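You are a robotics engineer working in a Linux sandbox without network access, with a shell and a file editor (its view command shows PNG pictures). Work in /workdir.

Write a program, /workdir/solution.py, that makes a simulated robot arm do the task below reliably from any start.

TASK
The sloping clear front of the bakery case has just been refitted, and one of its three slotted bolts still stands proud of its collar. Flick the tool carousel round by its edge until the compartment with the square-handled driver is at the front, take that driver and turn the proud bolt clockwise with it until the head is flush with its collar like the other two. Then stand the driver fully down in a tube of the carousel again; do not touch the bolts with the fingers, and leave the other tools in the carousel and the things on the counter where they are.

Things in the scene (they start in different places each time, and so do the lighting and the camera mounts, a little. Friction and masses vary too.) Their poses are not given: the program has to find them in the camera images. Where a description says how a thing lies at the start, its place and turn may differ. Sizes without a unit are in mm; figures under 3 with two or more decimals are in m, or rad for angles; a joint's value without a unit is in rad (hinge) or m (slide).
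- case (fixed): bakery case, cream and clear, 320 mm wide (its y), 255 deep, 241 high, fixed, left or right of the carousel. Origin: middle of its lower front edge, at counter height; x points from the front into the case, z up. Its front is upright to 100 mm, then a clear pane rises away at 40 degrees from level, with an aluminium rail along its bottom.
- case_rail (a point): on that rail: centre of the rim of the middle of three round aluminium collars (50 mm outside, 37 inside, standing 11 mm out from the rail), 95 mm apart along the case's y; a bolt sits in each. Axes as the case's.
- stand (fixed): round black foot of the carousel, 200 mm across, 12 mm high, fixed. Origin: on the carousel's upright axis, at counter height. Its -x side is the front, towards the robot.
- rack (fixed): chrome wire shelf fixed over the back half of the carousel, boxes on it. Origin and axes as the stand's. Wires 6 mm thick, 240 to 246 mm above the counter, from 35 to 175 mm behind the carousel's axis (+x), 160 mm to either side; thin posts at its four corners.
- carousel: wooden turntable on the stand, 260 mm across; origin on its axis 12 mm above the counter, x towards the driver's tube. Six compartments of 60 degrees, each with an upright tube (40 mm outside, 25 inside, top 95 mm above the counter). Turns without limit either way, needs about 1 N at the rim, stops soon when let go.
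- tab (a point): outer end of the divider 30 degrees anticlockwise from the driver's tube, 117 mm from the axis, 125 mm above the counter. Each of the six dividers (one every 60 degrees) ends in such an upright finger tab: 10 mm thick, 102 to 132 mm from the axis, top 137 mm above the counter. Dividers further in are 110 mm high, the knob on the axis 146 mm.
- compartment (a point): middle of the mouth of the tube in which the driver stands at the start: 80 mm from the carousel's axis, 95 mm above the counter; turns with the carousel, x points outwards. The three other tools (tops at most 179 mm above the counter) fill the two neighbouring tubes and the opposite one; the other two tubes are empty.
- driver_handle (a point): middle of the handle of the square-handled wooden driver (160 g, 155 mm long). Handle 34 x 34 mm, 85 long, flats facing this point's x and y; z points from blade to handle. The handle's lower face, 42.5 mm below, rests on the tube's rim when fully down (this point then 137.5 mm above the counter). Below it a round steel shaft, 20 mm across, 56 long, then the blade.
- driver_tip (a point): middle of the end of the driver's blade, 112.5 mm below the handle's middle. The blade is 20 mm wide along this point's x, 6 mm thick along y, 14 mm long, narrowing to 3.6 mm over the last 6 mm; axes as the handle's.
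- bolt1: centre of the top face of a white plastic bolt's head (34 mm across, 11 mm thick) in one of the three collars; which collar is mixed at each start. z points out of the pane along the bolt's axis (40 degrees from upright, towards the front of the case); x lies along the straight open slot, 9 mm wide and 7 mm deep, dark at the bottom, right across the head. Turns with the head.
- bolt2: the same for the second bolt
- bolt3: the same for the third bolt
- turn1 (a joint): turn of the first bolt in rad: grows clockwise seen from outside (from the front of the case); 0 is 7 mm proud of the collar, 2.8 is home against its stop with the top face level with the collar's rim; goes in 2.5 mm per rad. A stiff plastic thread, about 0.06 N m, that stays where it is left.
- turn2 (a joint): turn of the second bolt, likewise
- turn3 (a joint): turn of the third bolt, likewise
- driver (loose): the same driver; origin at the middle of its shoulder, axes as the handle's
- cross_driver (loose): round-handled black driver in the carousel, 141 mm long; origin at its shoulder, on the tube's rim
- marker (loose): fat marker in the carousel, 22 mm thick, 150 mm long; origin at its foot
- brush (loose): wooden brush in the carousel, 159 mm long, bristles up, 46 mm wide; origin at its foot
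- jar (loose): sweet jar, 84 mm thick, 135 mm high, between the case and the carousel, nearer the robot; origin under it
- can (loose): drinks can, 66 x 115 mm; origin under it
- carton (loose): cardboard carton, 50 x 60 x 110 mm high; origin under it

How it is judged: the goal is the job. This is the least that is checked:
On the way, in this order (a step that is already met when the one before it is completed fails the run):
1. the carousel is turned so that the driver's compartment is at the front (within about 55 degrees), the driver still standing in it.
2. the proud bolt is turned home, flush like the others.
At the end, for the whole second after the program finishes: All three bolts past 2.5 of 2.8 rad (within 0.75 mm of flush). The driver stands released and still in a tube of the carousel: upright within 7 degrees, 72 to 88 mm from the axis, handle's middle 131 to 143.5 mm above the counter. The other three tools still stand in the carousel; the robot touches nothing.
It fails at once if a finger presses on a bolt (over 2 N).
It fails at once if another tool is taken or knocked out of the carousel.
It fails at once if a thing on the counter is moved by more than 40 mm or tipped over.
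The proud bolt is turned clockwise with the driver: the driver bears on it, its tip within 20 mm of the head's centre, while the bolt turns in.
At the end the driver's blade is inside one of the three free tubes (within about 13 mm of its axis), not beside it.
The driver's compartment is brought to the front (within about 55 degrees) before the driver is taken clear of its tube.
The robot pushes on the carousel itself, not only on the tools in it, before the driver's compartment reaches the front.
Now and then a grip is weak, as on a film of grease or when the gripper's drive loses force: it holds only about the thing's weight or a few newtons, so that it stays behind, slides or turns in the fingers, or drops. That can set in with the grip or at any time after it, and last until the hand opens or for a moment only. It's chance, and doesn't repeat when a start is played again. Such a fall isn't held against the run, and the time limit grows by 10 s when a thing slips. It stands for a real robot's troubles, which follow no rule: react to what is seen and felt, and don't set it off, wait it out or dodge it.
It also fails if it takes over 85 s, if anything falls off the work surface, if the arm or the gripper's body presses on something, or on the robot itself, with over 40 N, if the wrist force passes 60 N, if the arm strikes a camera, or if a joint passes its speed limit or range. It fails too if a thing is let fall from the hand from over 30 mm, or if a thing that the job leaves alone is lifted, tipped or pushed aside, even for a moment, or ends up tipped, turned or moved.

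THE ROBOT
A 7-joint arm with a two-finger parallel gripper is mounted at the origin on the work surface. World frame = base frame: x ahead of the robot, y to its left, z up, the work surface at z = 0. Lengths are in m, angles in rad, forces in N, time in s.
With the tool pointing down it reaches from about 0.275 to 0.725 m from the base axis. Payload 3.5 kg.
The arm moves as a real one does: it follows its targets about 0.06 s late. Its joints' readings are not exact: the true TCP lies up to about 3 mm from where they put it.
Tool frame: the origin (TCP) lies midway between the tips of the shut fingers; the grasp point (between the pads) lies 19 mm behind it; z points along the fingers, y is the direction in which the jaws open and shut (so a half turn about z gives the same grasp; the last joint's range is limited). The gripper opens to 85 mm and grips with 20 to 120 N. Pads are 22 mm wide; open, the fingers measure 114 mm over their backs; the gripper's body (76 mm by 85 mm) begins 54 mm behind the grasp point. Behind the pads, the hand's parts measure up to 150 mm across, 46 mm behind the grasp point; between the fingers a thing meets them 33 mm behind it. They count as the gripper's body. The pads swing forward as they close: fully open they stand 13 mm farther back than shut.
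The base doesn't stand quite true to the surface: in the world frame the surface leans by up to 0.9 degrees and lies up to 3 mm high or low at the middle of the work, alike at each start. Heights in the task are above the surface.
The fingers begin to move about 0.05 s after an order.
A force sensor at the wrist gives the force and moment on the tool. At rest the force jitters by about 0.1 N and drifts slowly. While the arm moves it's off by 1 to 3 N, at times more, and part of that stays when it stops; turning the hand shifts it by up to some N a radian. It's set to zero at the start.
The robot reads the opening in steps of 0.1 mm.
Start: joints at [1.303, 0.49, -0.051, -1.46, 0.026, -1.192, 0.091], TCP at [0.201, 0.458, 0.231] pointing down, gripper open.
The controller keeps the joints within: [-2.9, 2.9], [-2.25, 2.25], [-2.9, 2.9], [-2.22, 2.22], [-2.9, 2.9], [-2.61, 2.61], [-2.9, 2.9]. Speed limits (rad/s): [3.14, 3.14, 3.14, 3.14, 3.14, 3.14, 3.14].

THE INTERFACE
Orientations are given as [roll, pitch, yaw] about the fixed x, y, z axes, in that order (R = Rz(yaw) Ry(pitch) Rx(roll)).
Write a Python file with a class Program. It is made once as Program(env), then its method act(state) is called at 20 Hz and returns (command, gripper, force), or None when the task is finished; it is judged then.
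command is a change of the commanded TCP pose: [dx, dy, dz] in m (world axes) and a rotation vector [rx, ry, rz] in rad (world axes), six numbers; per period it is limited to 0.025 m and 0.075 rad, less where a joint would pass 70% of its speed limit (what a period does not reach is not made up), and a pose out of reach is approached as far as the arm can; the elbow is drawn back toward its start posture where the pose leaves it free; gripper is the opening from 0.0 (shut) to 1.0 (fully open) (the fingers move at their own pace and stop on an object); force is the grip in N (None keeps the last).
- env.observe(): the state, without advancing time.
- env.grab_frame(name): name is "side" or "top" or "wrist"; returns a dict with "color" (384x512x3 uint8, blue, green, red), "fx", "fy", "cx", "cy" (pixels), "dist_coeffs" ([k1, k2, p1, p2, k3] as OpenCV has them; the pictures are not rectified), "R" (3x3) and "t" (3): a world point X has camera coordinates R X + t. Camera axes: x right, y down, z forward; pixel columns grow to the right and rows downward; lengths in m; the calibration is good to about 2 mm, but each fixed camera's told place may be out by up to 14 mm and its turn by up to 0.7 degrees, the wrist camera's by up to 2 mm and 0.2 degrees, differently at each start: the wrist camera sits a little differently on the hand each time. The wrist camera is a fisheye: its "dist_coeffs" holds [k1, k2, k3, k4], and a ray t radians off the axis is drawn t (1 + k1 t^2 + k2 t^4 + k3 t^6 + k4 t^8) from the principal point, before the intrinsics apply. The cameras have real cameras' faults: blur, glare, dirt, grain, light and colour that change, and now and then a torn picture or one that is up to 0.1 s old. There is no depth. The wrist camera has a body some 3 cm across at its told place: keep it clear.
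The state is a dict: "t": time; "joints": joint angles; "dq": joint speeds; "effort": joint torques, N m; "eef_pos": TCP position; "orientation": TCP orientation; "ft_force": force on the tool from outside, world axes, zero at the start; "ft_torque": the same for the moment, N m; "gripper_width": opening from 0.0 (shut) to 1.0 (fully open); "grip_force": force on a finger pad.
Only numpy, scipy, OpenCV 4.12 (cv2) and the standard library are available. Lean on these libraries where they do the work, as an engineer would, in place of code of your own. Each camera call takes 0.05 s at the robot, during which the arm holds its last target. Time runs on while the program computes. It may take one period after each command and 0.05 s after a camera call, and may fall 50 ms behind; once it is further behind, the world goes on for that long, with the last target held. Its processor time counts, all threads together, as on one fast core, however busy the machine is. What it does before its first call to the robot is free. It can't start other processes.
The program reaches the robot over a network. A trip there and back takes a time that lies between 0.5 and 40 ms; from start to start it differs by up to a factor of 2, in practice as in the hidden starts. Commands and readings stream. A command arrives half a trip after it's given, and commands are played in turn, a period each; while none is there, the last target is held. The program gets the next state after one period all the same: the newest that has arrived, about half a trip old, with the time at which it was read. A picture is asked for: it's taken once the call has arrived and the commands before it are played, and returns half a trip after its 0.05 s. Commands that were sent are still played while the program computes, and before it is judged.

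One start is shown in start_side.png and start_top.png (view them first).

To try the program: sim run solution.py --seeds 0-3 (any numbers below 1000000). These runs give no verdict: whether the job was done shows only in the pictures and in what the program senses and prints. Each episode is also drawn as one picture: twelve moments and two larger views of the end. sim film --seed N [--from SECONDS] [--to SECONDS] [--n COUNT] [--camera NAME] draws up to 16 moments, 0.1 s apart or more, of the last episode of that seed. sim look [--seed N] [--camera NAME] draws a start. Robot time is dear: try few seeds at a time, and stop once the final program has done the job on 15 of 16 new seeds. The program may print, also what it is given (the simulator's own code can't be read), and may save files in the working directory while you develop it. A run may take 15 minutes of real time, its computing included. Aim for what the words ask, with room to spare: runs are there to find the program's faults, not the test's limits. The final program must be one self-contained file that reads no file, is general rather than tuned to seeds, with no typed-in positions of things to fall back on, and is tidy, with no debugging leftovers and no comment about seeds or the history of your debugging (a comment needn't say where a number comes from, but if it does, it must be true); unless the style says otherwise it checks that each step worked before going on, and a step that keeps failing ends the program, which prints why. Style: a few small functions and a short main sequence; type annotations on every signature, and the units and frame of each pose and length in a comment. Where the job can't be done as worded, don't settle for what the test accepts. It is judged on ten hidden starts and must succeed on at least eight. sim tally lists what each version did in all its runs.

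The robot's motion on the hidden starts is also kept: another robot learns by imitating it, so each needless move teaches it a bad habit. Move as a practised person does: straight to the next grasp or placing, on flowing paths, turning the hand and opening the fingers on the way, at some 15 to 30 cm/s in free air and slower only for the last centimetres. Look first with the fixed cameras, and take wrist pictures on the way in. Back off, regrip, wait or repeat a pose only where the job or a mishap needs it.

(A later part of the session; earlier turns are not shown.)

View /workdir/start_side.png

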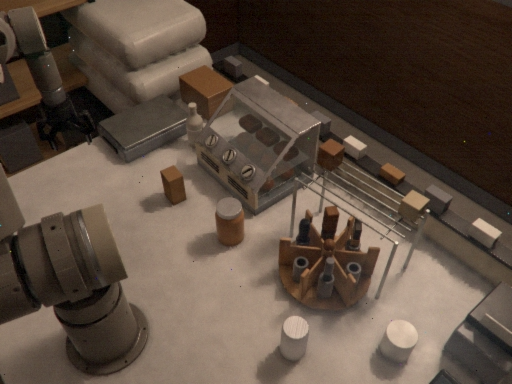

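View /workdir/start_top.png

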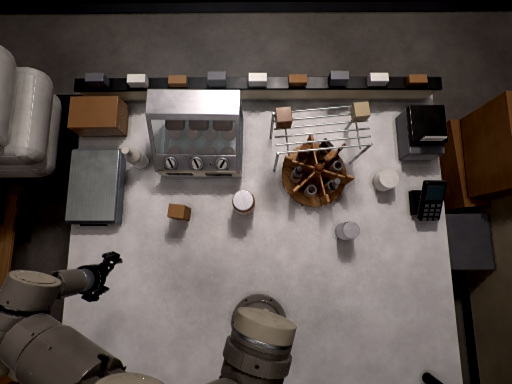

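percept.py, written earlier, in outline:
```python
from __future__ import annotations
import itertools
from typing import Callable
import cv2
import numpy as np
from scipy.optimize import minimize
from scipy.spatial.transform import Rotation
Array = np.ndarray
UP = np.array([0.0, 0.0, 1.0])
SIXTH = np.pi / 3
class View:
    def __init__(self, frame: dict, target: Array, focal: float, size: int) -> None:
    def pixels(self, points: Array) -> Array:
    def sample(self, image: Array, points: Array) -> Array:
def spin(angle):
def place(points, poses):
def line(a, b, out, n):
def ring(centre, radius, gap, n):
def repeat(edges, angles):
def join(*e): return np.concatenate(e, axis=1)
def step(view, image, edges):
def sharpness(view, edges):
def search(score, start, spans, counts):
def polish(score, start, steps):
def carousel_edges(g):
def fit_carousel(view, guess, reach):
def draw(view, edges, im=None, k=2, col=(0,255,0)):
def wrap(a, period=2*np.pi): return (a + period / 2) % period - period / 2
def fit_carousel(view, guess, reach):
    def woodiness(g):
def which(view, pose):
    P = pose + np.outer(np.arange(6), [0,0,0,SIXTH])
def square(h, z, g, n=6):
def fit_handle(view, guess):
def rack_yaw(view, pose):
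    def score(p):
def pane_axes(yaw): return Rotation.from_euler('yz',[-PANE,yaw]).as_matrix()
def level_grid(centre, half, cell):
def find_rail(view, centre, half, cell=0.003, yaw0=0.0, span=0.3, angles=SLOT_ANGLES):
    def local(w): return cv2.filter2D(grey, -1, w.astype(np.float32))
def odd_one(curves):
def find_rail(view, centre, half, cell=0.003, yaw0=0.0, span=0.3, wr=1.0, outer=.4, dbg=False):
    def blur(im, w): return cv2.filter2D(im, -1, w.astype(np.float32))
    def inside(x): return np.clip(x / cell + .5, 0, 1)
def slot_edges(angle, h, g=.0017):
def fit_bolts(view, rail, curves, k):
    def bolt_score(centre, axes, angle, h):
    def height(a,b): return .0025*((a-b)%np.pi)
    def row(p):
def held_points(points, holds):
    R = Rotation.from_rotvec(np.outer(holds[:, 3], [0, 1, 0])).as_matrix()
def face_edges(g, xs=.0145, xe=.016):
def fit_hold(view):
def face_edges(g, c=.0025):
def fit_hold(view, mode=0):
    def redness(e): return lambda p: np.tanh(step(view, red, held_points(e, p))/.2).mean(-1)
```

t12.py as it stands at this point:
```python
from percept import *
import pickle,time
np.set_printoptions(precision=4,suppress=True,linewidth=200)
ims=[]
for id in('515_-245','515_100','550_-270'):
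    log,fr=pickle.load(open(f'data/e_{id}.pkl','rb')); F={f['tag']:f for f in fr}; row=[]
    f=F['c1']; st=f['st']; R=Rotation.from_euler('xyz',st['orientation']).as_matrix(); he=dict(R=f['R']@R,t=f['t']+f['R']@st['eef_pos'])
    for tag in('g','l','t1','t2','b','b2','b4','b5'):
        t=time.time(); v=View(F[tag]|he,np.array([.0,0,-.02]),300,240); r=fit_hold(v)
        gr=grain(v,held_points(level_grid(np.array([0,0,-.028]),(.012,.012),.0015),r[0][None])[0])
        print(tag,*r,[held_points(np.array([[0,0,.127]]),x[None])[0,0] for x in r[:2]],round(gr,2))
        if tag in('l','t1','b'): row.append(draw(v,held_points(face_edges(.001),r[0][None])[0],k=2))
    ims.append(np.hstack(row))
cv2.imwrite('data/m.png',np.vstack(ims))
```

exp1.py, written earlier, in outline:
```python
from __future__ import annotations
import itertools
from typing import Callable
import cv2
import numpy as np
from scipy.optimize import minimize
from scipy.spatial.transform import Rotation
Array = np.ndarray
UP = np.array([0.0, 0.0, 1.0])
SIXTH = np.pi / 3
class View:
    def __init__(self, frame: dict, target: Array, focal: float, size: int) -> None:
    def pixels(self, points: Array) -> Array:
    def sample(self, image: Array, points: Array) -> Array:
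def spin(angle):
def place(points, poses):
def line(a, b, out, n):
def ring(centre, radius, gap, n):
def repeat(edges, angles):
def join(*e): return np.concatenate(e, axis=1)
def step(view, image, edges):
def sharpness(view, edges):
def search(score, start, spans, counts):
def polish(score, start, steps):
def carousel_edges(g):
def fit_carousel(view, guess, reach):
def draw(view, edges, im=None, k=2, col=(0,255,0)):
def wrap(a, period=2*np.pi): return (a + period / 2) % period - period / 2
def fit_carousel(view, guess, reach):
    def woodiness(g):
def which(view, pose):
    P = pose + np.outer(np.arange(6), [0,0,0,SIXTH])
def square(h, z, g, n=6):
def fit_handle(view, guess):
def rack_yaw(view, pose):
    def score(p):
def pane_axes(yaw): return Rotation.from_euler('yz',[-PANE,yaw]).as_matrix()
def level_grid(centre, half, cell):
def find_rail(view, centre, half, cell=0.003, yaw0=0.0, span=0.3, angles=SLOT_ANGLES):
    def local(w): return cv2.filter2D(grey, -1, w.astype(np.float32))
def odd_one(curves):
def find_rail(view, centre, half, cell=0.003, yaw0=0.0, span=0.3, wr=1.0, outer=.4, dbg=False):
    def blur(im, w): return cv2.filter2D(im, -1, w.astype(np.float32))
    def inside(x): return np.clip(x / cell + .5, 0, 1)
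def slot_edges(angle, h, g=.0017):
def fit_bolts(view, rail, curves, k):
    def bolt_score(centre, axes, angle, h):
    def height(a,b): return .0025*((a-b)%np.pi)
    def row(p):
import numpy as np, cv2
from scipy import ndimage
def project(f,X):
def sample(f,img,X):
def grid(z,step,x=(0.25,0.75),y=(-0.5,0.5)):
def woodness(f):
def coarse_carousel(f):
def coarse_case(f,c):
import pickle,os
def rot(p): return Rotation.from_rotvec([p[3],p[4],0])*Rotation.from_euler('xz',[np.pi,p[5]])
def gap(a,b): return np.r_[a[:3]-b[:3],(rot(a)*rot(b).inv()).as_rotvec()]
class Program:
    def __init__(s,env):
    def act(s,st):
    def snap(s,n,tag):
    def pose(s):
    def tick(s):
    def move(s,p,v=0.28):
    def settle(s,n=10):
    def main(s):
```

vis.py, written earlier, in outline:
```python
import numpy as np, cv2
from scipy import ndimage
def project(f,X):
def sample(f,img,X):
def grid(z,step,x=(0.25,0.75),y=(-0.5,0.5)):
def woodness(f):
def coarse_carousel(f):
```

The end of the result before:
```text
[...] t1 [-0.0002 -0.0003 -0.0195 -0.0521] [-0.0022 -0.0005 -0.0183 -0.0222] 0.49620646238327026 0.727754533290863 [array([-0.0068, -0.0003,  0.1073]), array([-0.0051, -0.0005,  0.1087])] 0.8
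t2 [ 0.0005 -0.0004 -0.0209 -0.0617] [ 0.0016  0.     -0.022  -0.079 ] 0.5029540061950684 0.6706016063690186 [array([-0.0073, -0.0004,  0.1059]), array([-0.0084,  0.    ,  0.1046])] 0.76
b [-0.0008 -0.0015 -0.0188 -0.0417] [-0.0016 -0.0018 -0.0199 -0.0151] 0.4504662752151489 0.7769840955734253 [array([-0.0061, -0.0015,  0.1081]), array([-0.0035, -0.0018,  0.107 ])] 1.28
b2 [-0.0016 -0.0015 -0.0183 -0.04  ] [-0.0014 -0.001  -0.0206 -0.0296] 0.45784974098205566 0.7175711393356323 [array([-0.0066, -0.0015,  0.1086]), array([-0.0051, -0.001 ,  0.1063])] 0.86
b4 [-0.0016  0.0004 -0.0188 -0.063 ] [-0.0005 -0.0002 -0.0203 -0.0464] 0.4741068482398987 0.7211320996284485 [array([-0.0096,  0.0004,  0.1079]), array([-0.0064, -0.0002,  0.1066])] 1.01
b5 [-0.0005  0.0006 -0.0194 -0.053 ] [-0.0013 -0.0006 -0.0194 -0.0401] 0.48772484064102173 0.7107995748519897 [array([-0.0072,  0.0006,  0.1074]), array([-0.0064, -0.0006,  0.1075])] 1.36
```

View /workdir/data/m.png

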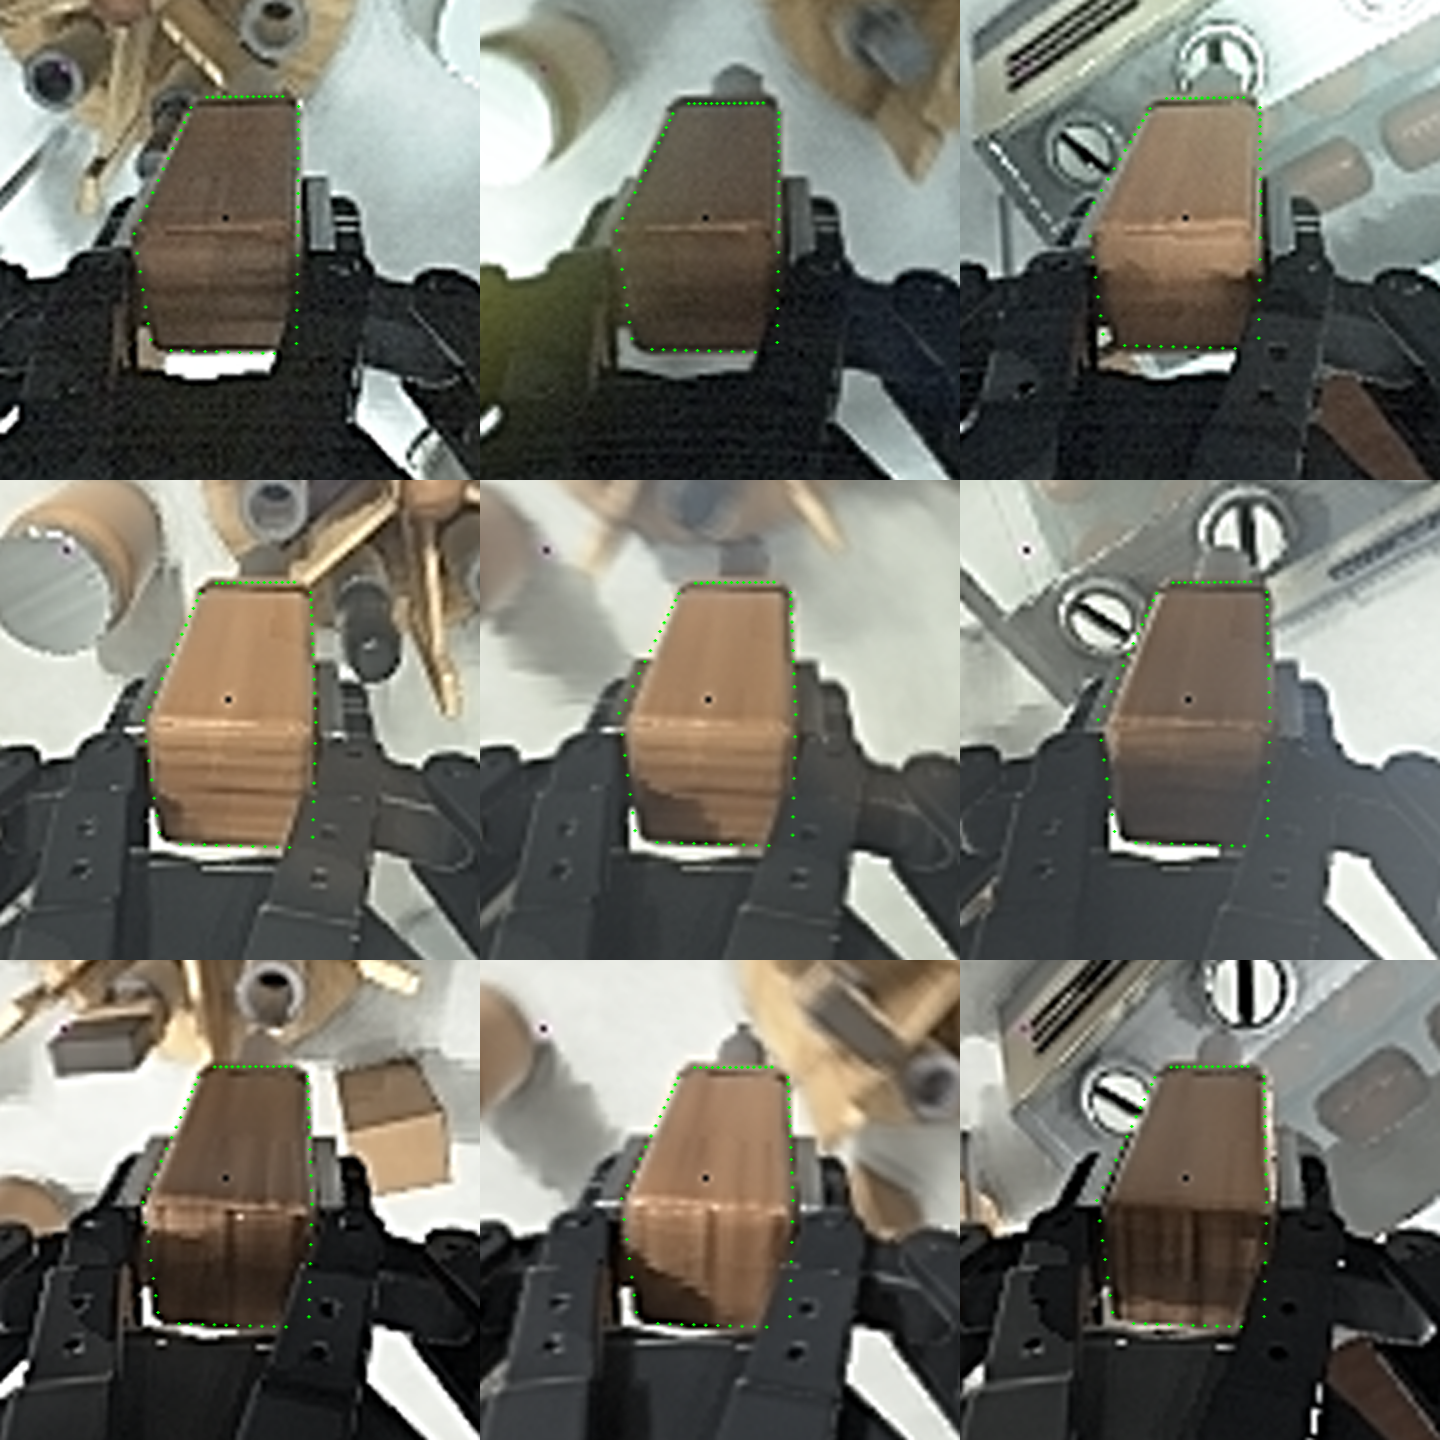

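```bash
cd /workdir; cat >> percept.py <<'E'

def fit_hold(view, c=.0025):
    wide, fine = face_edges(.003,c), face_edges(.001,c)
    red = view.tone[...,2]-view.tone[...,1]
    def at(e,p): return held_points(e, np.insert(p,0,0,axis=1))
    def redness(e): return lambda p: np.tanh(step(view, red, at(e, p))/.2).mean(-1)
    p, s0 = search(redness(wide), np.array([0,-.006,0]), (.002,.021,.48), (3,15,25))
    p, s1 = polish(redness(face_edges(.0015,c)), p, (.001,.002,.03))
    p2, s = polish(lambda p: sharpness(view, at(fine, p)), p, (.001,.001,.02))
    return p,p2,s1,s
E
cat > t12.py <<'E'
from percept import *
import pickle,time
np.set_printoptions(precision=4,suppress=True,linewidth=200)
for id in('515_-245','515_100','550_-270'):
    log,fr=pickle.load(open(f'data/e_{id}.pkl','rb')); F={f['tag']:f for f in fr}; row=[]
    f=F['c1']; st=f['st']; R=Rotation.from_euler('xyz',st['orientation']).as_matrix(); he=dict(R=f['R']@R,t=f['t']+f['R']@st['eef_pos'])
    for tag in('h','g','l','t1','t2','b','b2','b4','b5'):
        t=time.time(); v=View(F[tag]|he,np.array([.0,0,-.02]),300,240); r=fit_hold(v)
        print(tag,*r[:2],np.round(r[2:],2),*fit_hold(v,.004)[:2],round(F[tag]['st']['gripper_width']*85,1))
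E
OMP_NUM_THREADS=1 python3 t12.py
```

```bash
cd /workdir; sim film --seed 3 --from 3 --to 10.5 --n 16 --camera side; cat > t13.py <<'E'
from exp1 import *
np.set_printoptions(precision=2,suppress=True,linewidth=200)
log,fr=pickle.load(open(f'data/e_550_-270.pkl','rb'))
for i,(st,c,g,tag) in enumerate(log):
    if tag in('flick','flick2','hover','grasp','lift') and i%2==0: print(tag,round(st['t'],2),(c[:3]*1e3).round(),round(c[5],2),(st['eef_pos']-(log[i-3][1]+log[i-2][1])[:3]/2)*1e3,st['ft_force'].round(1),round(st['gripper_width']*85,1),round(st['grip_force']))
E
python3 t13.py
```

```text
h [ 0.0009  0.0064 -0.508 ] [ 0.0009  0.0074 -0.5319] [0.25 0.53] [ 0.0009  0.0094 -0.5203] [ 0.0008  0.0105 -0.5585] 52.8
g [-0.003  -0.0151 -0.0266] [-0.0022 -0.015  -0.0364] [0.34 0.71] [-0.0034 -0.0158 -0.0131] [-0.0039 -0.0158 -0.0292] 33.5
l [-0.0031 -0.0151 -0.016 ] [-0.0027 -0.0152 -0.0279] [0.42 0.79] [-0.0032 -0.0158 -0.0027] [-0.003  -0.0156 -0.0159] 33.5
t1 [-0.0029 -0.0156 -0.0644] [-0.0029 -0.0155 -0.078 ] [0.35 0.74] [-0.0029 -0.0162 -0.0458] [-0.0031 -0.0168 -0.0549] 33.5
t2 [-0.0028 -0.015  -0.0273] [-0.0029 -0.0153 -0.0238] [0.46 0.77] [-0.0029 -0.0158 -0.0076] [-0.0031 -0.0163 -0.0087] 33.5
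b [-0.0032 -0.0145 -0.0218] [-0.0026 -0.0152 -0.0275] [0.5  0.68] [-0.0034 -0.0153 -0.0047] [-0.0032 -0.0161 -0.01  ] 33.5
b2 [-0.0032 -0.0146 -0.0261] [-0.0024 -0.0153 -0.0265] [0.41 0.59] [-0.0032 -0.0153 -0.0118] [-0.0029 -0.0158 -0.0122] 33.5
b4 [-0.0029 -0.0148 -0.0837] [-0.0029 -0.0162 -0.0729] [0.3 0.6] [-0.0031 -0.0157 -0.0622] [-0.0031 -0.0164 -0.0086] 33.5
b5 [-0.0027 -0.0158 -0.0809] [-0.0027 -0.0175 -0.0609] [0.28 0.67] [-0.0031 -0.0166 -0.0669] [-0.0031 -0.0173 -0.0508] 33.3
h [0.0041 0.0212 0.1468] [0.0038 0.0211 0.1387] [0.17 0.31] [ 0.0007 -0.0035 -0.4241] [ 0.0007  0.0004 -0.4656] 52.8
g [ 0.0002 -0.0196 -0.0244] [ 0.0001 -0.0198 -0.028 ] [0.43 0.73] [ 0.0002 -0.0203 -0.008 ] [-0.0001 -0.0208 -0.0142] 33.3
l [ 0.0004 -0.0196 -0.0248] [ 0.0001 -0.0196 -0.0297] [0.52 0.73] [ 0.0002 -0.0204 -0.0085] [-0.     -0.0206 -0.0117] 33.3
t1 [ 0.     -0.0192 -0.0272] [ 0.0003 -0.0195 -0.0378] [0.48 0.76] [-0.     -0.0201 -0.0105] [-0.     -0.0199 -0.0238] 33.3
t2 [-0.0001 -0.0186 -0.0386] [ 0.0005 -0.0194 -0.0245] [0.38 0.67] [-0.0001 -0.0194 -0.0248] [-0.0001 -0.0201 -0.0052] 33.3
b [-0.0008 -0.019  -0.0281] [ 0.     -0.0199 -0.0196] [0.32 0.65] [-0.0001 -0.0193 -0.0211] [-0.0004 -0.0205 -0.0045] 33.3
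b2 [-0.0003 -0.0231 -0.01  ] [ 0.     -0.0231 -0.0027] [0.25 0.54] [-0.0005 -0.024   0.0089] [-0.0003 -0.024   0.0151] 33.3
b4 [ 0.0004 -0.0187 -0.0408] [ 0.0001 -0.0186 -0.0446] [0.42 0.64] [ 0.0002 -0.0195 -0.023 ] [-0.0004 -0.0195 -0.027 ] 33.3
b5 [ 0.0002 -0.0186 -0.0314] [-0.0006 -0.0184 -0.0138] [0.39 0.57] [ 0.0001 -0.0194 -0.016 ] [-0.0006 -0.0193 -0.0067] 33.3
h [ 0.001   0.0162 -0.4574] [ 0.0008  0.0147 -0.4494] [0.26 0.46] [ 0.0009  0.0172 -0.2268] [ 0.0011  0.0158 -0.2194] 52.8
g [ 0.0008 -0.0198 -0.0587] [ 0.0019 -0.0203 -0.0656] [0.31 0.64] [ 0.0007 -0.0207 -0.0453] [ 0.0017 -0.0211 -0.0551] 34.0
l [-0.0007 -0.0197 -0.0499] [-0.0002 -0.0198 -0.0478] [0.45 0.72] [-0.0003 -0.0205 -0.0342] [-0.0004 -0.0208 -0.0307] 34.0
t1 [-0.0003 -0.0198 -0.0537] [ 0.0002 -0.0209 -0.0445] [0.5 0.7] [-0.0003 -0.0206 -0.0365] [-0.0004 -0.0216 -0.0332] 34.0
t2 [-0.0007 -0.0204 -0.0559] [-0.0001 -0.0207 -0.0571] [0.5  0.66] [-0.0012 -0.0211 -0.0376] [-0.0002 -0.021  -0.0448] 34.0
b [-0.0011 -0.0198 -0.0532] [-0.0015 -0.0196 -0.0507] [0.45 0.75] [-0.0015 -0.0205 -0.0382] [-0.0017 -0.0202 -0.0339] 34.0
b2 [-0.0012 -0.02   -0.0539] [-0.0012 -0.0196 -0.0612] [0.46 0.72] [-0.0015 -0.0207 -0.0358] [-0.0015 -0.0205 -0.0454] 34.0
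b4 [-0.0014 -0.0198 -0.059 ] [-0.0001 -0.0206 -0.0338] [0.48 0.73] [ 0.001  -0.0207 -0.0588] [-0.0004 -0.0217 -0.0356] 33.8
b5 [ 0.0006 -0.0199 -0.0584] [-0.0005 -0.0211 -0.0641] [0.49 0.72] [ 0.0007 -0.0204 -0.0456] [-0.0006 -0.0217 -0.0384] 34.0
```

```text
picture: /workdir/pics/part_0_3.png
flick 3.33 [ 385. -270.  210.] 0.0 [1.9  3.18 0.92] [ 0.3 -0.8 -0.1] 0.0 0
flick 3.55 [ 388. -272.  207.] 0.02 [1.57 2.4  1.79] [-0.4  0.4  0.2] 0.0 0
flick 3.65 [ 398. -280.  197.] 0.1 [0.74 0.88 1.96] [-0.4 -0.7  1. ] 0.0 0
flick 3.75 [ 412. -290.  183.] 0.2 [0.11 0.35 1.39] [-1.3  0.5  0.6] 0.0 0
flick 3.85 [ 426. -301.  168.] 0.31 [ 0.91 -0.13 -0.15] [-0.6 -0.8 -0.1] 0.0 0
flick 3.95 [ 436. -307.  153.] 0.37 [ 1.05 -0.17 -2.09] [ 0.8 -0.3 -0.1] 0.0 0
flick 4.05 [ 440. -307.  138.] 0.38 [ 0.93 -0.61 -2.92] [ 0.5 -1.5  0.2] 0.0 0
flick 4.15 [ 440. -304.  124.] 0.36 [ 1.5  -1.04 -2.24] [ 1.5 -1.2 -1. ] 0.0 0
flick 4.25 [ 439. -296.  115.] 0.3 [ 0.59 -1.87 -1.05] [ 0.5 -1.8 -0.4] 0.0 0
flick 4.35 [ 437. -283.  112.] 0.19 [-0.22  0.42 -1.73] [ 0.3 -1.6 -1.8] 0.0 0
flick 4.45 [ 435. -267.  112.] 0.05 [-0.67 -0.14 -0.75] [-1.3 -3.8  3.2] -0.0 1
flick 4.55 [ 435. -251.  112.] -0.08 [-0.66  1.51 -0.89] [ 0.4 -0.4 -0.4] -0.0 1
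flick 4.65 [ 437. -235.  112.] -0.21 [-0.17  2.43 -0.2 ] [ 0.  -1.3 -1. ] -0.0 1
flick 4.75 [ 442. -220.  112.] -0.35 [0.46 2.58 0.78] [-0.3 -1.3 -1.8] -0.0 1
flick 4.85 [ 448. -205.  112.] -0.48 [1.1  2.27 1.53] [-0.1 -0.8 -2.2] -0.0 1
flick 4.95 [ 456. -192.  112.] -0.61 [0.38 2.11 0.5 ] [-2.  -1.4  0.4] -0.0 1
flick 5.05 [ 467. -179.  112.] -0.75 [0.45 2.05 0.04] [-0.3 -2.3  0.3] -0.0 1
flick 5.15 [ 478. -168.  112.] -0.88 [ 0.9   1.98 -0.13] [-0.5 -1.7  0.9] -0.0 1
flick 5.25 [ 491. -159.  112.] -1.01 [ 1.2   1.79 -0.23] [-0.4 -3.3  0.9] -0.0 1
flick2 5.35 [ 503. -152.  113.] -1.13 [ 1.34  1.51 -0.35] [ 0.  -1.6  0.9] -0.0 1
flick2 5.45 [ 508. -149.  120.] -1.18 [ 1.46  1.62 -0.97] [ 0.7 -1.2 -0.2] -0.0 0
flick2 5.55 [ 503. -150.  134.] -1.14 [ 1.33  2.32 -2.17] [ 2.   0.1 -1.7] -0.0 0
flick2 5.65 [ 494. -154.  148.] -1.05 [ 0.08  0.5  -1.6 ] [ 1.2  0.2 -0.6] 0.0 0
flick2 5.75 [ 486. -162.  155.] -0.95 [ 0.95 -0.71  2.23] [0.6 0.4 1.4] 0.0 0
flick2 5.85 [ 478. -174.  156.] -0.83 [ 0.8  -1.32  3.55] [-0.1 -0.3  0.8] 0.0 0
flick2 5.95 [ 471. -186.  156.] -0.71 [-0.63 -1.32  2.1 ] [ 0.5 -0.3  0.1] 0.0 0
flick2 6.05 [ 463. -199.  156.] -0.59 [-1.47 -1.62 -0.04] [-0.6 -1.2  0.4] 0.0 0
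flick2 6.15 [ 456. -211.  156.] -0.47 [-1.72 -1.85 -0.62] [-0.4 -1.2 -0.6] 0.0 0
flick2 6.25 [ 449. -224.  156.] -0.35 [-1.4  -1.96 -0.23] [-0.4  0.2 -0.1] 0.0 0
flick2 6.35 [ 442. -236.  156.] -0.23 [-1.19 -1.92  0.07] [-0.3  1.1 -1.1] 0.0 0
flick2 6.45 [ 435. -247.  155.] -0.12 [-1.13 -1.84  0.12] [ 0.4 -0.9 -0.4] 0.0 0
flick2 6.55 [ 431. -254.  149.] -0.06 [-1.06 -2.1   0.31] [-0.8 -0.5 -0.4] 0.0 0
flick2 6.65 [ 431. -255.  138.] -0.05 [-0.62 -2.52  0.81] [-0.2 -0.3 -0.1] 0.0 0
flick2 6.75 [ 433. -252.  124.] -0.07 [ 0.65 -2.24  1.65] [ 0.8 -0.3  1.3] 0.0 0
flick2 6.85 [ 435. -244.  115.] -0.14 [ 0.06 -0.85 -0.77] [-0.5 -1.2 -1.5] 0.0 0
flick2 6.95 [ 438. -231.  112.] -0.25 [-0.18  1.69 -2.37] [-0.  -0.3 -2.1] 0.0 0
flick2 7.05 [ 443. -216.  112.] -0.39 [-0.69  0.83 -1.18] [-1.2 -3.3  1.9] -0.0 1
flick2 7.15 [ 451. -201.  112.] -0.52 [-0.51  2.31 -0.33] [ 1.3 -1.1 -2. ] -0.0 0
flick2 7.25 [ 460. -187.  112.] -0.66 [ 0.42  2.86 -0.11] [-0.5 -1.5 -1.5] -0.0 1
flick2 7.35 [ 471. -175.  112.] -0.8 [ 1.07  2.74 -0.04] [-1.  -1.5 -0.9] -0.0 1
flick2 7.45 [ 484. -164.  112.] -0.94 [ 1.38  2.27 -0.11] [-0.8 -1.2  0.4] -0.0 1
hover 7.55 [ 497. -155.  112.] -1.07 [ 1.56  1.81 -0.17] [-0.3 -2.4 -0.6] -0.0 1
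hover 7.65 [ 509. -149.  117.] -1.18 [ 1.59  1.6  -0.41] [-1.  -2.2  0.2] -0.0 0
hover 7.75 [ 514. -147.  131.] -1.22 [ 1.17  2.2  -1.63] [-0.2 -0.1 -2.1] -0.0 0
hover 7.85 [ 513. -147.  153.] -1.22 [ 0.53  2.87 -2.67] [ 0.6 -1.1 -1. ] -0.0 0
hover 7.95 [ 511. -150.  174.] -1.2 [-1.13  0.37 -1.24] [-0.5 -0.3  0.2] 0.0 0
hover 8.05 [ 508. -160.  189.] -1.15 [-0.37 -0.53  1.44] [ 0.2 -0.7  0.8] 10.8 0
hover 8.15 [ 502. -181.  195.] -1.06 [1.25 0.   2.36] [0.4 0.8 1.4] 25.6 0
hover 8.25 [ 495. -206.  197.] -0.95 [ 1.12 -0.99  1.79] [-0.6  1.2  0.6] 40.6 0
hover 8.35 [ 488. -232.  198.] -0.85 [-0.97 -3.07 -0.19] [ 0.8 -0.6  0.3] 52.5 0
hover 8.45 [ 482. -256.  200.] -0.75 [-2.31 -3.98 -1.39] [-0.  -1.  -0.3] 52.8 0
hover 8.55 [ 478. -271.  201.] -0.68 [-2.12 -4.32 -1.  ] [ 0.6 -1.3 -0.6] 52.8 0
hover 8.65 [ 477. -277.  201.] -0.66 [-1.99 -4.63 -0.47] [ 0.1 -1.3  0.5] 52.8 0
hover 8.75 [ 476. -277.  201.] -0.66 [-1.34 -3.21 -0.38] [-0.5 -1.  -0.6] 52.8 0
hover 8.85 [ 476. -277.  201.] -0.66 [ 0.74 -0.64  0.4 ] [ 0.  -0.2 -0.6] 52.8 0
grasp 9.02 [ 477. -277.  200.] -0.65 [ 2.29 -0.13  2.2 ] [ 0.4 -0.5 -0.3] 52.8 0
grasp 9.12 [ 477. -277.  195.] -0.6 [1.47 0.41 1.77] [ 0.3 -0.7 -0.1] 52.8 0
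grasp 9.22 [ 477. -276.  184.] -0.53 [1.46 0.43 1.04] [-0.3 -0.2  0.4] 52.8 0
grasp 9.32 [ 477. -276.  171.] -0.49 [1.5  0.02 1.68] [-0.4 -1.6  0.5] 52.8 0
grasp 9.42 [ 477. -276.  157.] -0.48 [0.8  0.4  0.58] [-1.1 -0.   0.1] 52.8 0
grasp 9.52 [ 477. -276.  143.] -0.48 [ 0.1   0.43 -0.42] [ 0.  -0.9 -0. ] 52.8 0
grasp 9.62 [ 477. -276.  133.] -0.48 [-0.05 -0.05 -0.54] [-0.2 -0.9  0. ] 52.8 0
grasp 9.72 [ 477. -276.  127.] -0.48 [-0.45 -0.15 -0.84] [ 0.2 -1.  -0.8] 52.8 0
grasp 9.82 [ 477. -276.  126.] -0.48 [-0.95  0.05 -1.24] [ 0.3 -0.4 -1.1] 52.8 0
grasp 9.92 [ 477. -276.  126.] -0.48 [-0.34 -0.31 -0.36] [-0.2 -0.6 -0.5] 49.1 0
grasp 10.02 [ 477. -276.  126.] -0.48 [ 0.11 -0.51 -0.38] [ 0.5  2.5 18.7] 34.7 29
grasp 10.12 [ 477. -276.  126.] -0.48 [ 0.29 -0.63 -0.07] [ 0.2 -0.4  5.4] 34.0 68
grasp 10.22 [ 477. -276.  126.] -0.48 [ 0.25 -0.59 -0.04] [ 0.9 -1.6  3.6] 34.0 68
lift 10.39 [ 477. -276.  128.] -0.48 [ 0.01 -0.3  -0.03] [ 1.1 -1.7  3.9] 34.0 68
lift 10.49 [ 477. -276.  136.] -0.48 [-0.51  0.31 -0.84] [-0.5 -0.9 -2. ] 34.0 67
lift 10.59 [ 477. -276.  153.] -0.48 [-2.86  1.72 -2.39] [ 1.1 -1.2 -4.9] 34.0 67
lift 10.69 [ 477. -276.  174.] -0.48 [-2.38  1.38 -0.87] [-0.4 -0.4 -2.8] 34.0 67
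lift 10.79 [ 477. -276.  195.] -0.48 [-0.59  0.1   0.91] [-0.7  0.  -2.6] 34.0 67
lift 10.89 [ 477. -276.  216.] -0.48 [ 0.09 -0.22  1.56] [-0.1 -0.6 -3.1] 34.0 67
lift 10.99 [ 477. -276.  238.] -0.48 [-0.07 -0.06  1.7 ] [ 0.6 -0.9 -2.1] 34.0 67
lift 11.09 [ 477. -276.  259.] -0.48 [-0.06 -0.07  2.1 ] [-0.4 -0.7 -3. ] 34.0 67
lift 11.19 [ 477. -276.  279.] -0.48 [-0.07 -0.09  2.37] [ 0.1  0.6 -2.4] 34.0 67
lift 11.29 [ 477. -276.  292.] -0.48 [ 0.2  -0.25  2.73] [-1.  -0.4 -2. ] 34.0 67
lift 11.39 [ 477. -276.  296.] -0.48 [ 0.91 -0.67  3.25] [-0.1 -0.9 -0.8] 34.0 67
lift 11.49 [ 477. -276.  296.] -0.48 [ 1.07 -0.66  2.29] [-0.4 -0.7 -1.3] 34.0 67
lift 11.59 [ 477. -276.  296.] -0.48 [ 0.77 -0.16  0.63] [-0.1 -0.5 -2.8] 34.0 67
```

```bash
cd /workdir; cat > t14.py <<'E'
from percept import *
import pickle,time
np.set_printoptions(precision=2,suppress=True,linewidth=200)
ims=[]
def E(g,w=.0075): return join(line([.011,-.005,0],[.011,.005,0],[-g,0,0],8),*(line([.011,s*w,-.0045],[.011,s*w,-.001],[0,-s*g,0],4) for s in(-1,1)))
for id in('q0','q1','q2','q3','e_515_-245','e_515_100','e_550_-270'):
    log,fr=pickle.load(open(f'data/{id}.pkl','rb')); F={f['tag']:f for f in fr}
    f=F['c1']; st=f['st']; R=Rotation.from_euler('xyz',st['orientation']).as_matrix(); he=dict(R=f['R']@R,t=f['t']+f['R']@st['eef_pos'])
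    v=View(f|he,np.array([.011,0,-.01]),300,80)
    sc=lambda p:np.tanh(step(v,v.grey,place(E(.001),np.c_[p[:,:2],0*p[:,:2]]))/1).mean(-1)
    p,s=search(sc,np.zeros(2),(.004,.004),(33,33)); print(id,p*1e3,s,-he['R'].T@he['t']*1e3)
    ims.append(draw(v,E(.001)+np.r_[p,0],k=6))
ims.append(ims[0]*0)
cv2.imwrite('data/m.png',np.vstack([np.hstack(ims[:4]),np.hstack(ims[4:])]))
E
python3 t14.py
```

View /workdir/data/m.png

View /workdir/pics/part_0_3.png

```text
q0 [-4.  -0.5] 0.38568425 [  77.79   13.74 -143.8 ]
q1 [-1.75 -0.75] 0.59257925 [  78.01   13.53 -143.87]
q2 [-3.5  -2.25] 0.58408207 [  78.08   13.62 -143.91]
q3 [-3. -1.] 0.6248159 [  78.05   13.64 -143.72]
e_515_-245 [-3.5  -2.75] 0.45998955 [  78.23   13.22 -143.86]
e_515_100 [-4.   -0.25] 0.35486513 [  77.78   13.98 -143.65]
e_550_-270 [-3.   -1.25] 0.5541835 [  78.12   13.3  -143.65]
```

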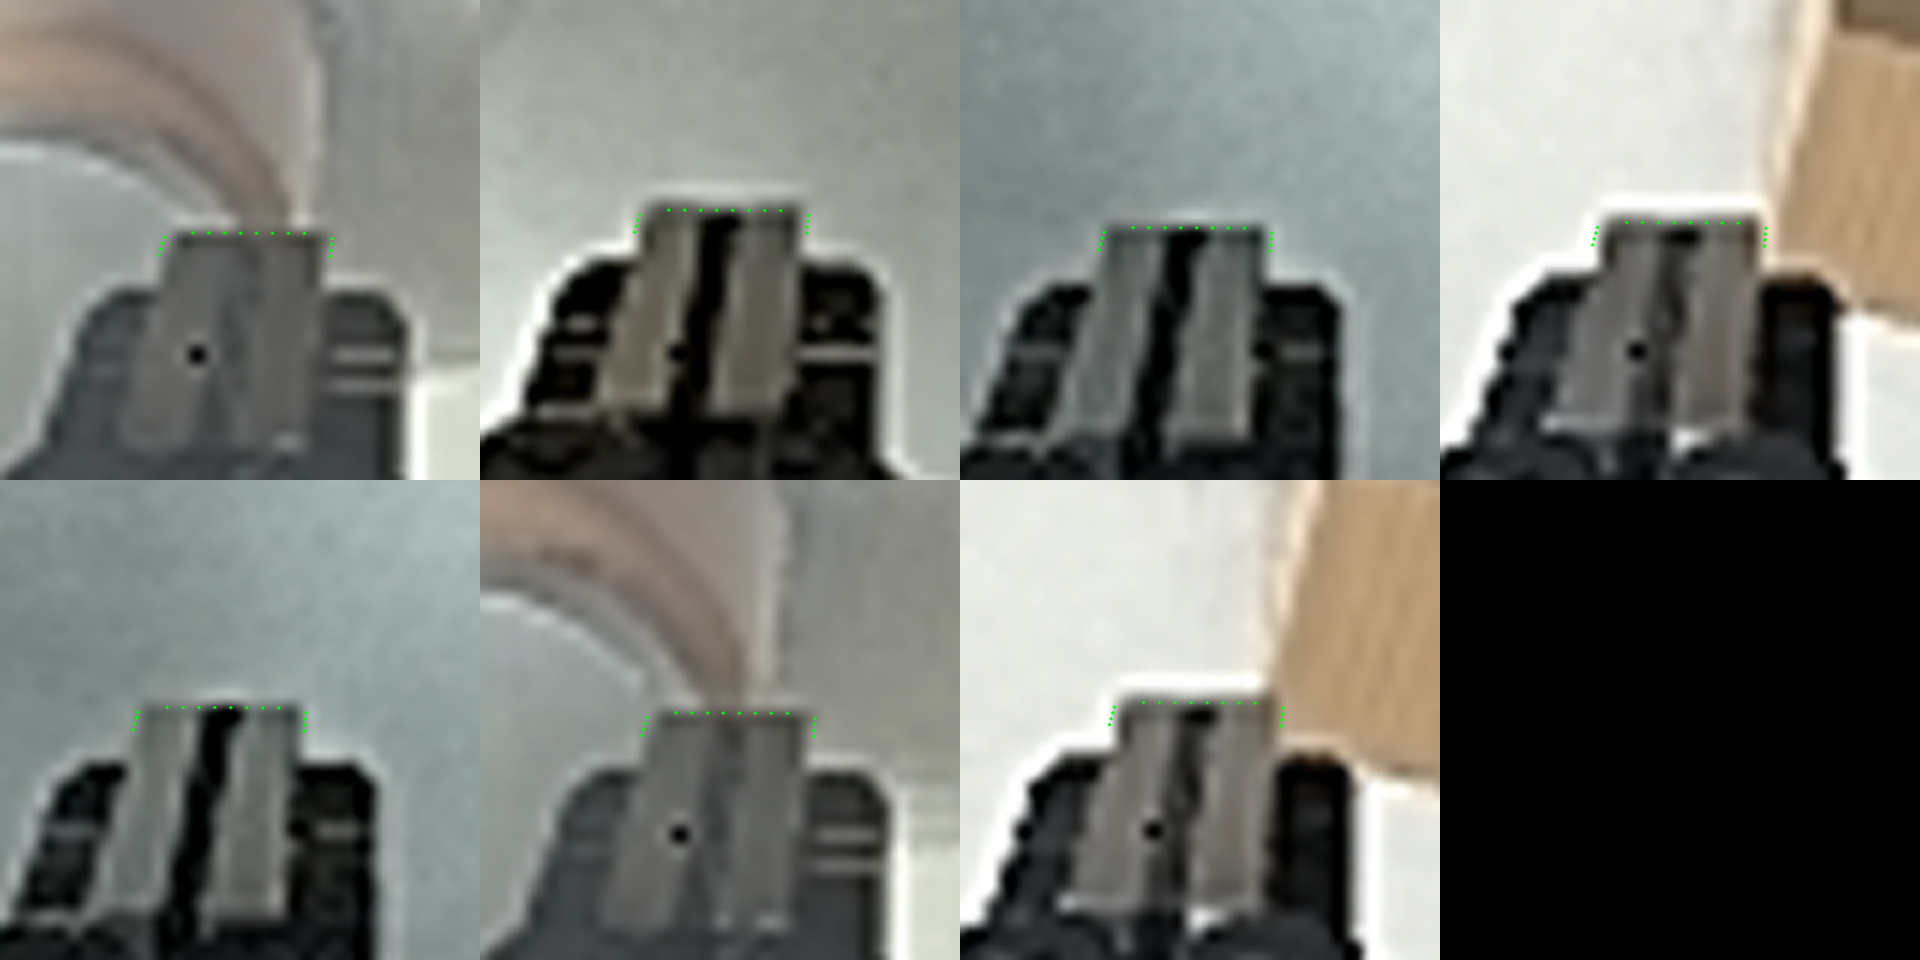

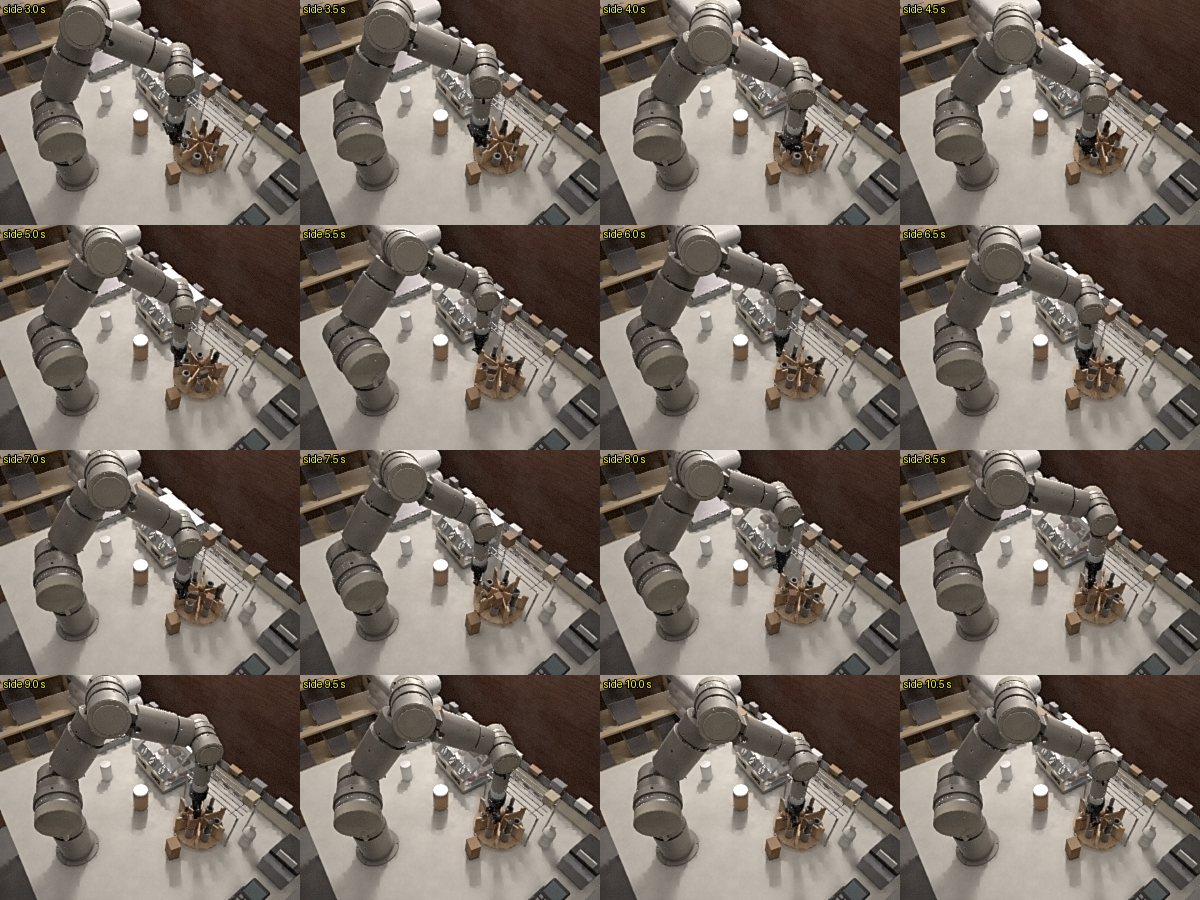

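```bash
cd /workdir; cat > t15.py <<'E'
from percept import *
import vis,pickle,time
np.set_printoptions(precision=3,suppress=True,linewidth=200)
ims=[]
for id in('q0','q1','q2','q3','e_515_-245','e_515_100','e_550_-270'):
    log,fr=pickle.load(open(f'data/{id}.pkl','rb')); F={f['tag']:f for f in fr}
    c,_=vis.coarse_carousel(F['top']); g=np.r_[c[:2],0,0]
    for tag in('c1','h' if 'h' in F else 'c1b'):
        v=View(F[tag],np.r_[c[:2],.1],220,400); p=fit_carousel(v,g,.036)[1]
        a=p[3]+which(v,p)[0].argmax()*SIXTH; h0=np.r_[p[:3]+.08*spin(a)[:,0],a]; h,s=fit_handle(v,h0); H=np.insert(h,2,p[2])[None]
        print(id,tag,(h-h0[[0,1,3]]),round(s,2),round(grain(v,place(level_grid(.18*UP,(.012,.012),.0015),H)[0]),2))
        ims.append(v.sample(v.color,place(level_grid(.18*UP,(.03,.03),.0003),H)[0]))
cv2.imwrite('data/m.png',np.vstack([np.hstack(ims[0::2]),np.hstack(ims[1::2])]))
f=F['c1']; st=f['st']; R=Rotation.from_euler('xyz',st['orientation']).as_matrix(); he=dict(R=f['R']@R,t=f['t']+f['R']@st['eef_pos'])
v=View(F['h']|he,np.array([0,0,-.06]),150,600); z,y=np.meshgrid(np.arange(.01,-.11,-.0002),np.arange(.09,-.09,-.0002),indexing='ij')
im=v.sample(v.color,np.stack([0*y+.008,y,z],-1)); im[50::50]=(0,255,0); im[:,::50]=(0,255,0); cv2.imwrite('data/m2.png',im)
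E
python3 t15.py; sim tally
```

View /workdir/data/m.png

View /workdir/data/m2.png

```text
q0 c1 [-0.001 -0.001 -0.249] 0.7 1.06
q0 c1b [-0.    -0.001 -0.256] 0.72 1.2
q1 c1 [-0.001 -0.001  0.282] 0.71 1.0
q1 c1b [-0.001 -0.001  0.306] 0.7 1.33
q2 c1 [ 0.    -0.001  0.399] 0.81 -0.15
q2 c1b [-0.    -0.001  0.39 ] 0.83 -0.13
q3 c1 [ 0.002 -0.     0.742] 0.7 -1.29
q3 c1b [ 0.002 -0.     0.73 ] 0.71 -0.55
e_515_-245 c1 [ 0.    -0.001  0.401] 0.81 -0.35
e_515_-245 h [-0.     0.     0.305] 0.61 1.57
e_515_100 c1 [ 0.    -0.001 -0.262] 0.74 1.0
e_515_100 h [ 0.     0.    -0.211] 0.63 2.58
e_550_-270 c1 [-0.001  0.     0.71 ] 0.73 -0.2
e_550_-270 h [-0.001 -0.004 -0.76 ] 0.86 1.34
version 1, probe.py: 1 runs, on seeds 0; peak wrist force 0 N, highest fall 0 mm, largest shift of a thing to be left alone 0 mm
version 2, probe2.py: 4 runs, on seeds 1-4; peak wrist force 8 N, highest fall 0 mm, largest shift of a thing to be left alone 0 mm
version 3, exp1.py: 3 runs, on seeds 1-3; peak wrist force 18 N, highest fall 0 mm, largest shift of a thing to be left alone 0 mm
The program as it stands hasn't run.
```

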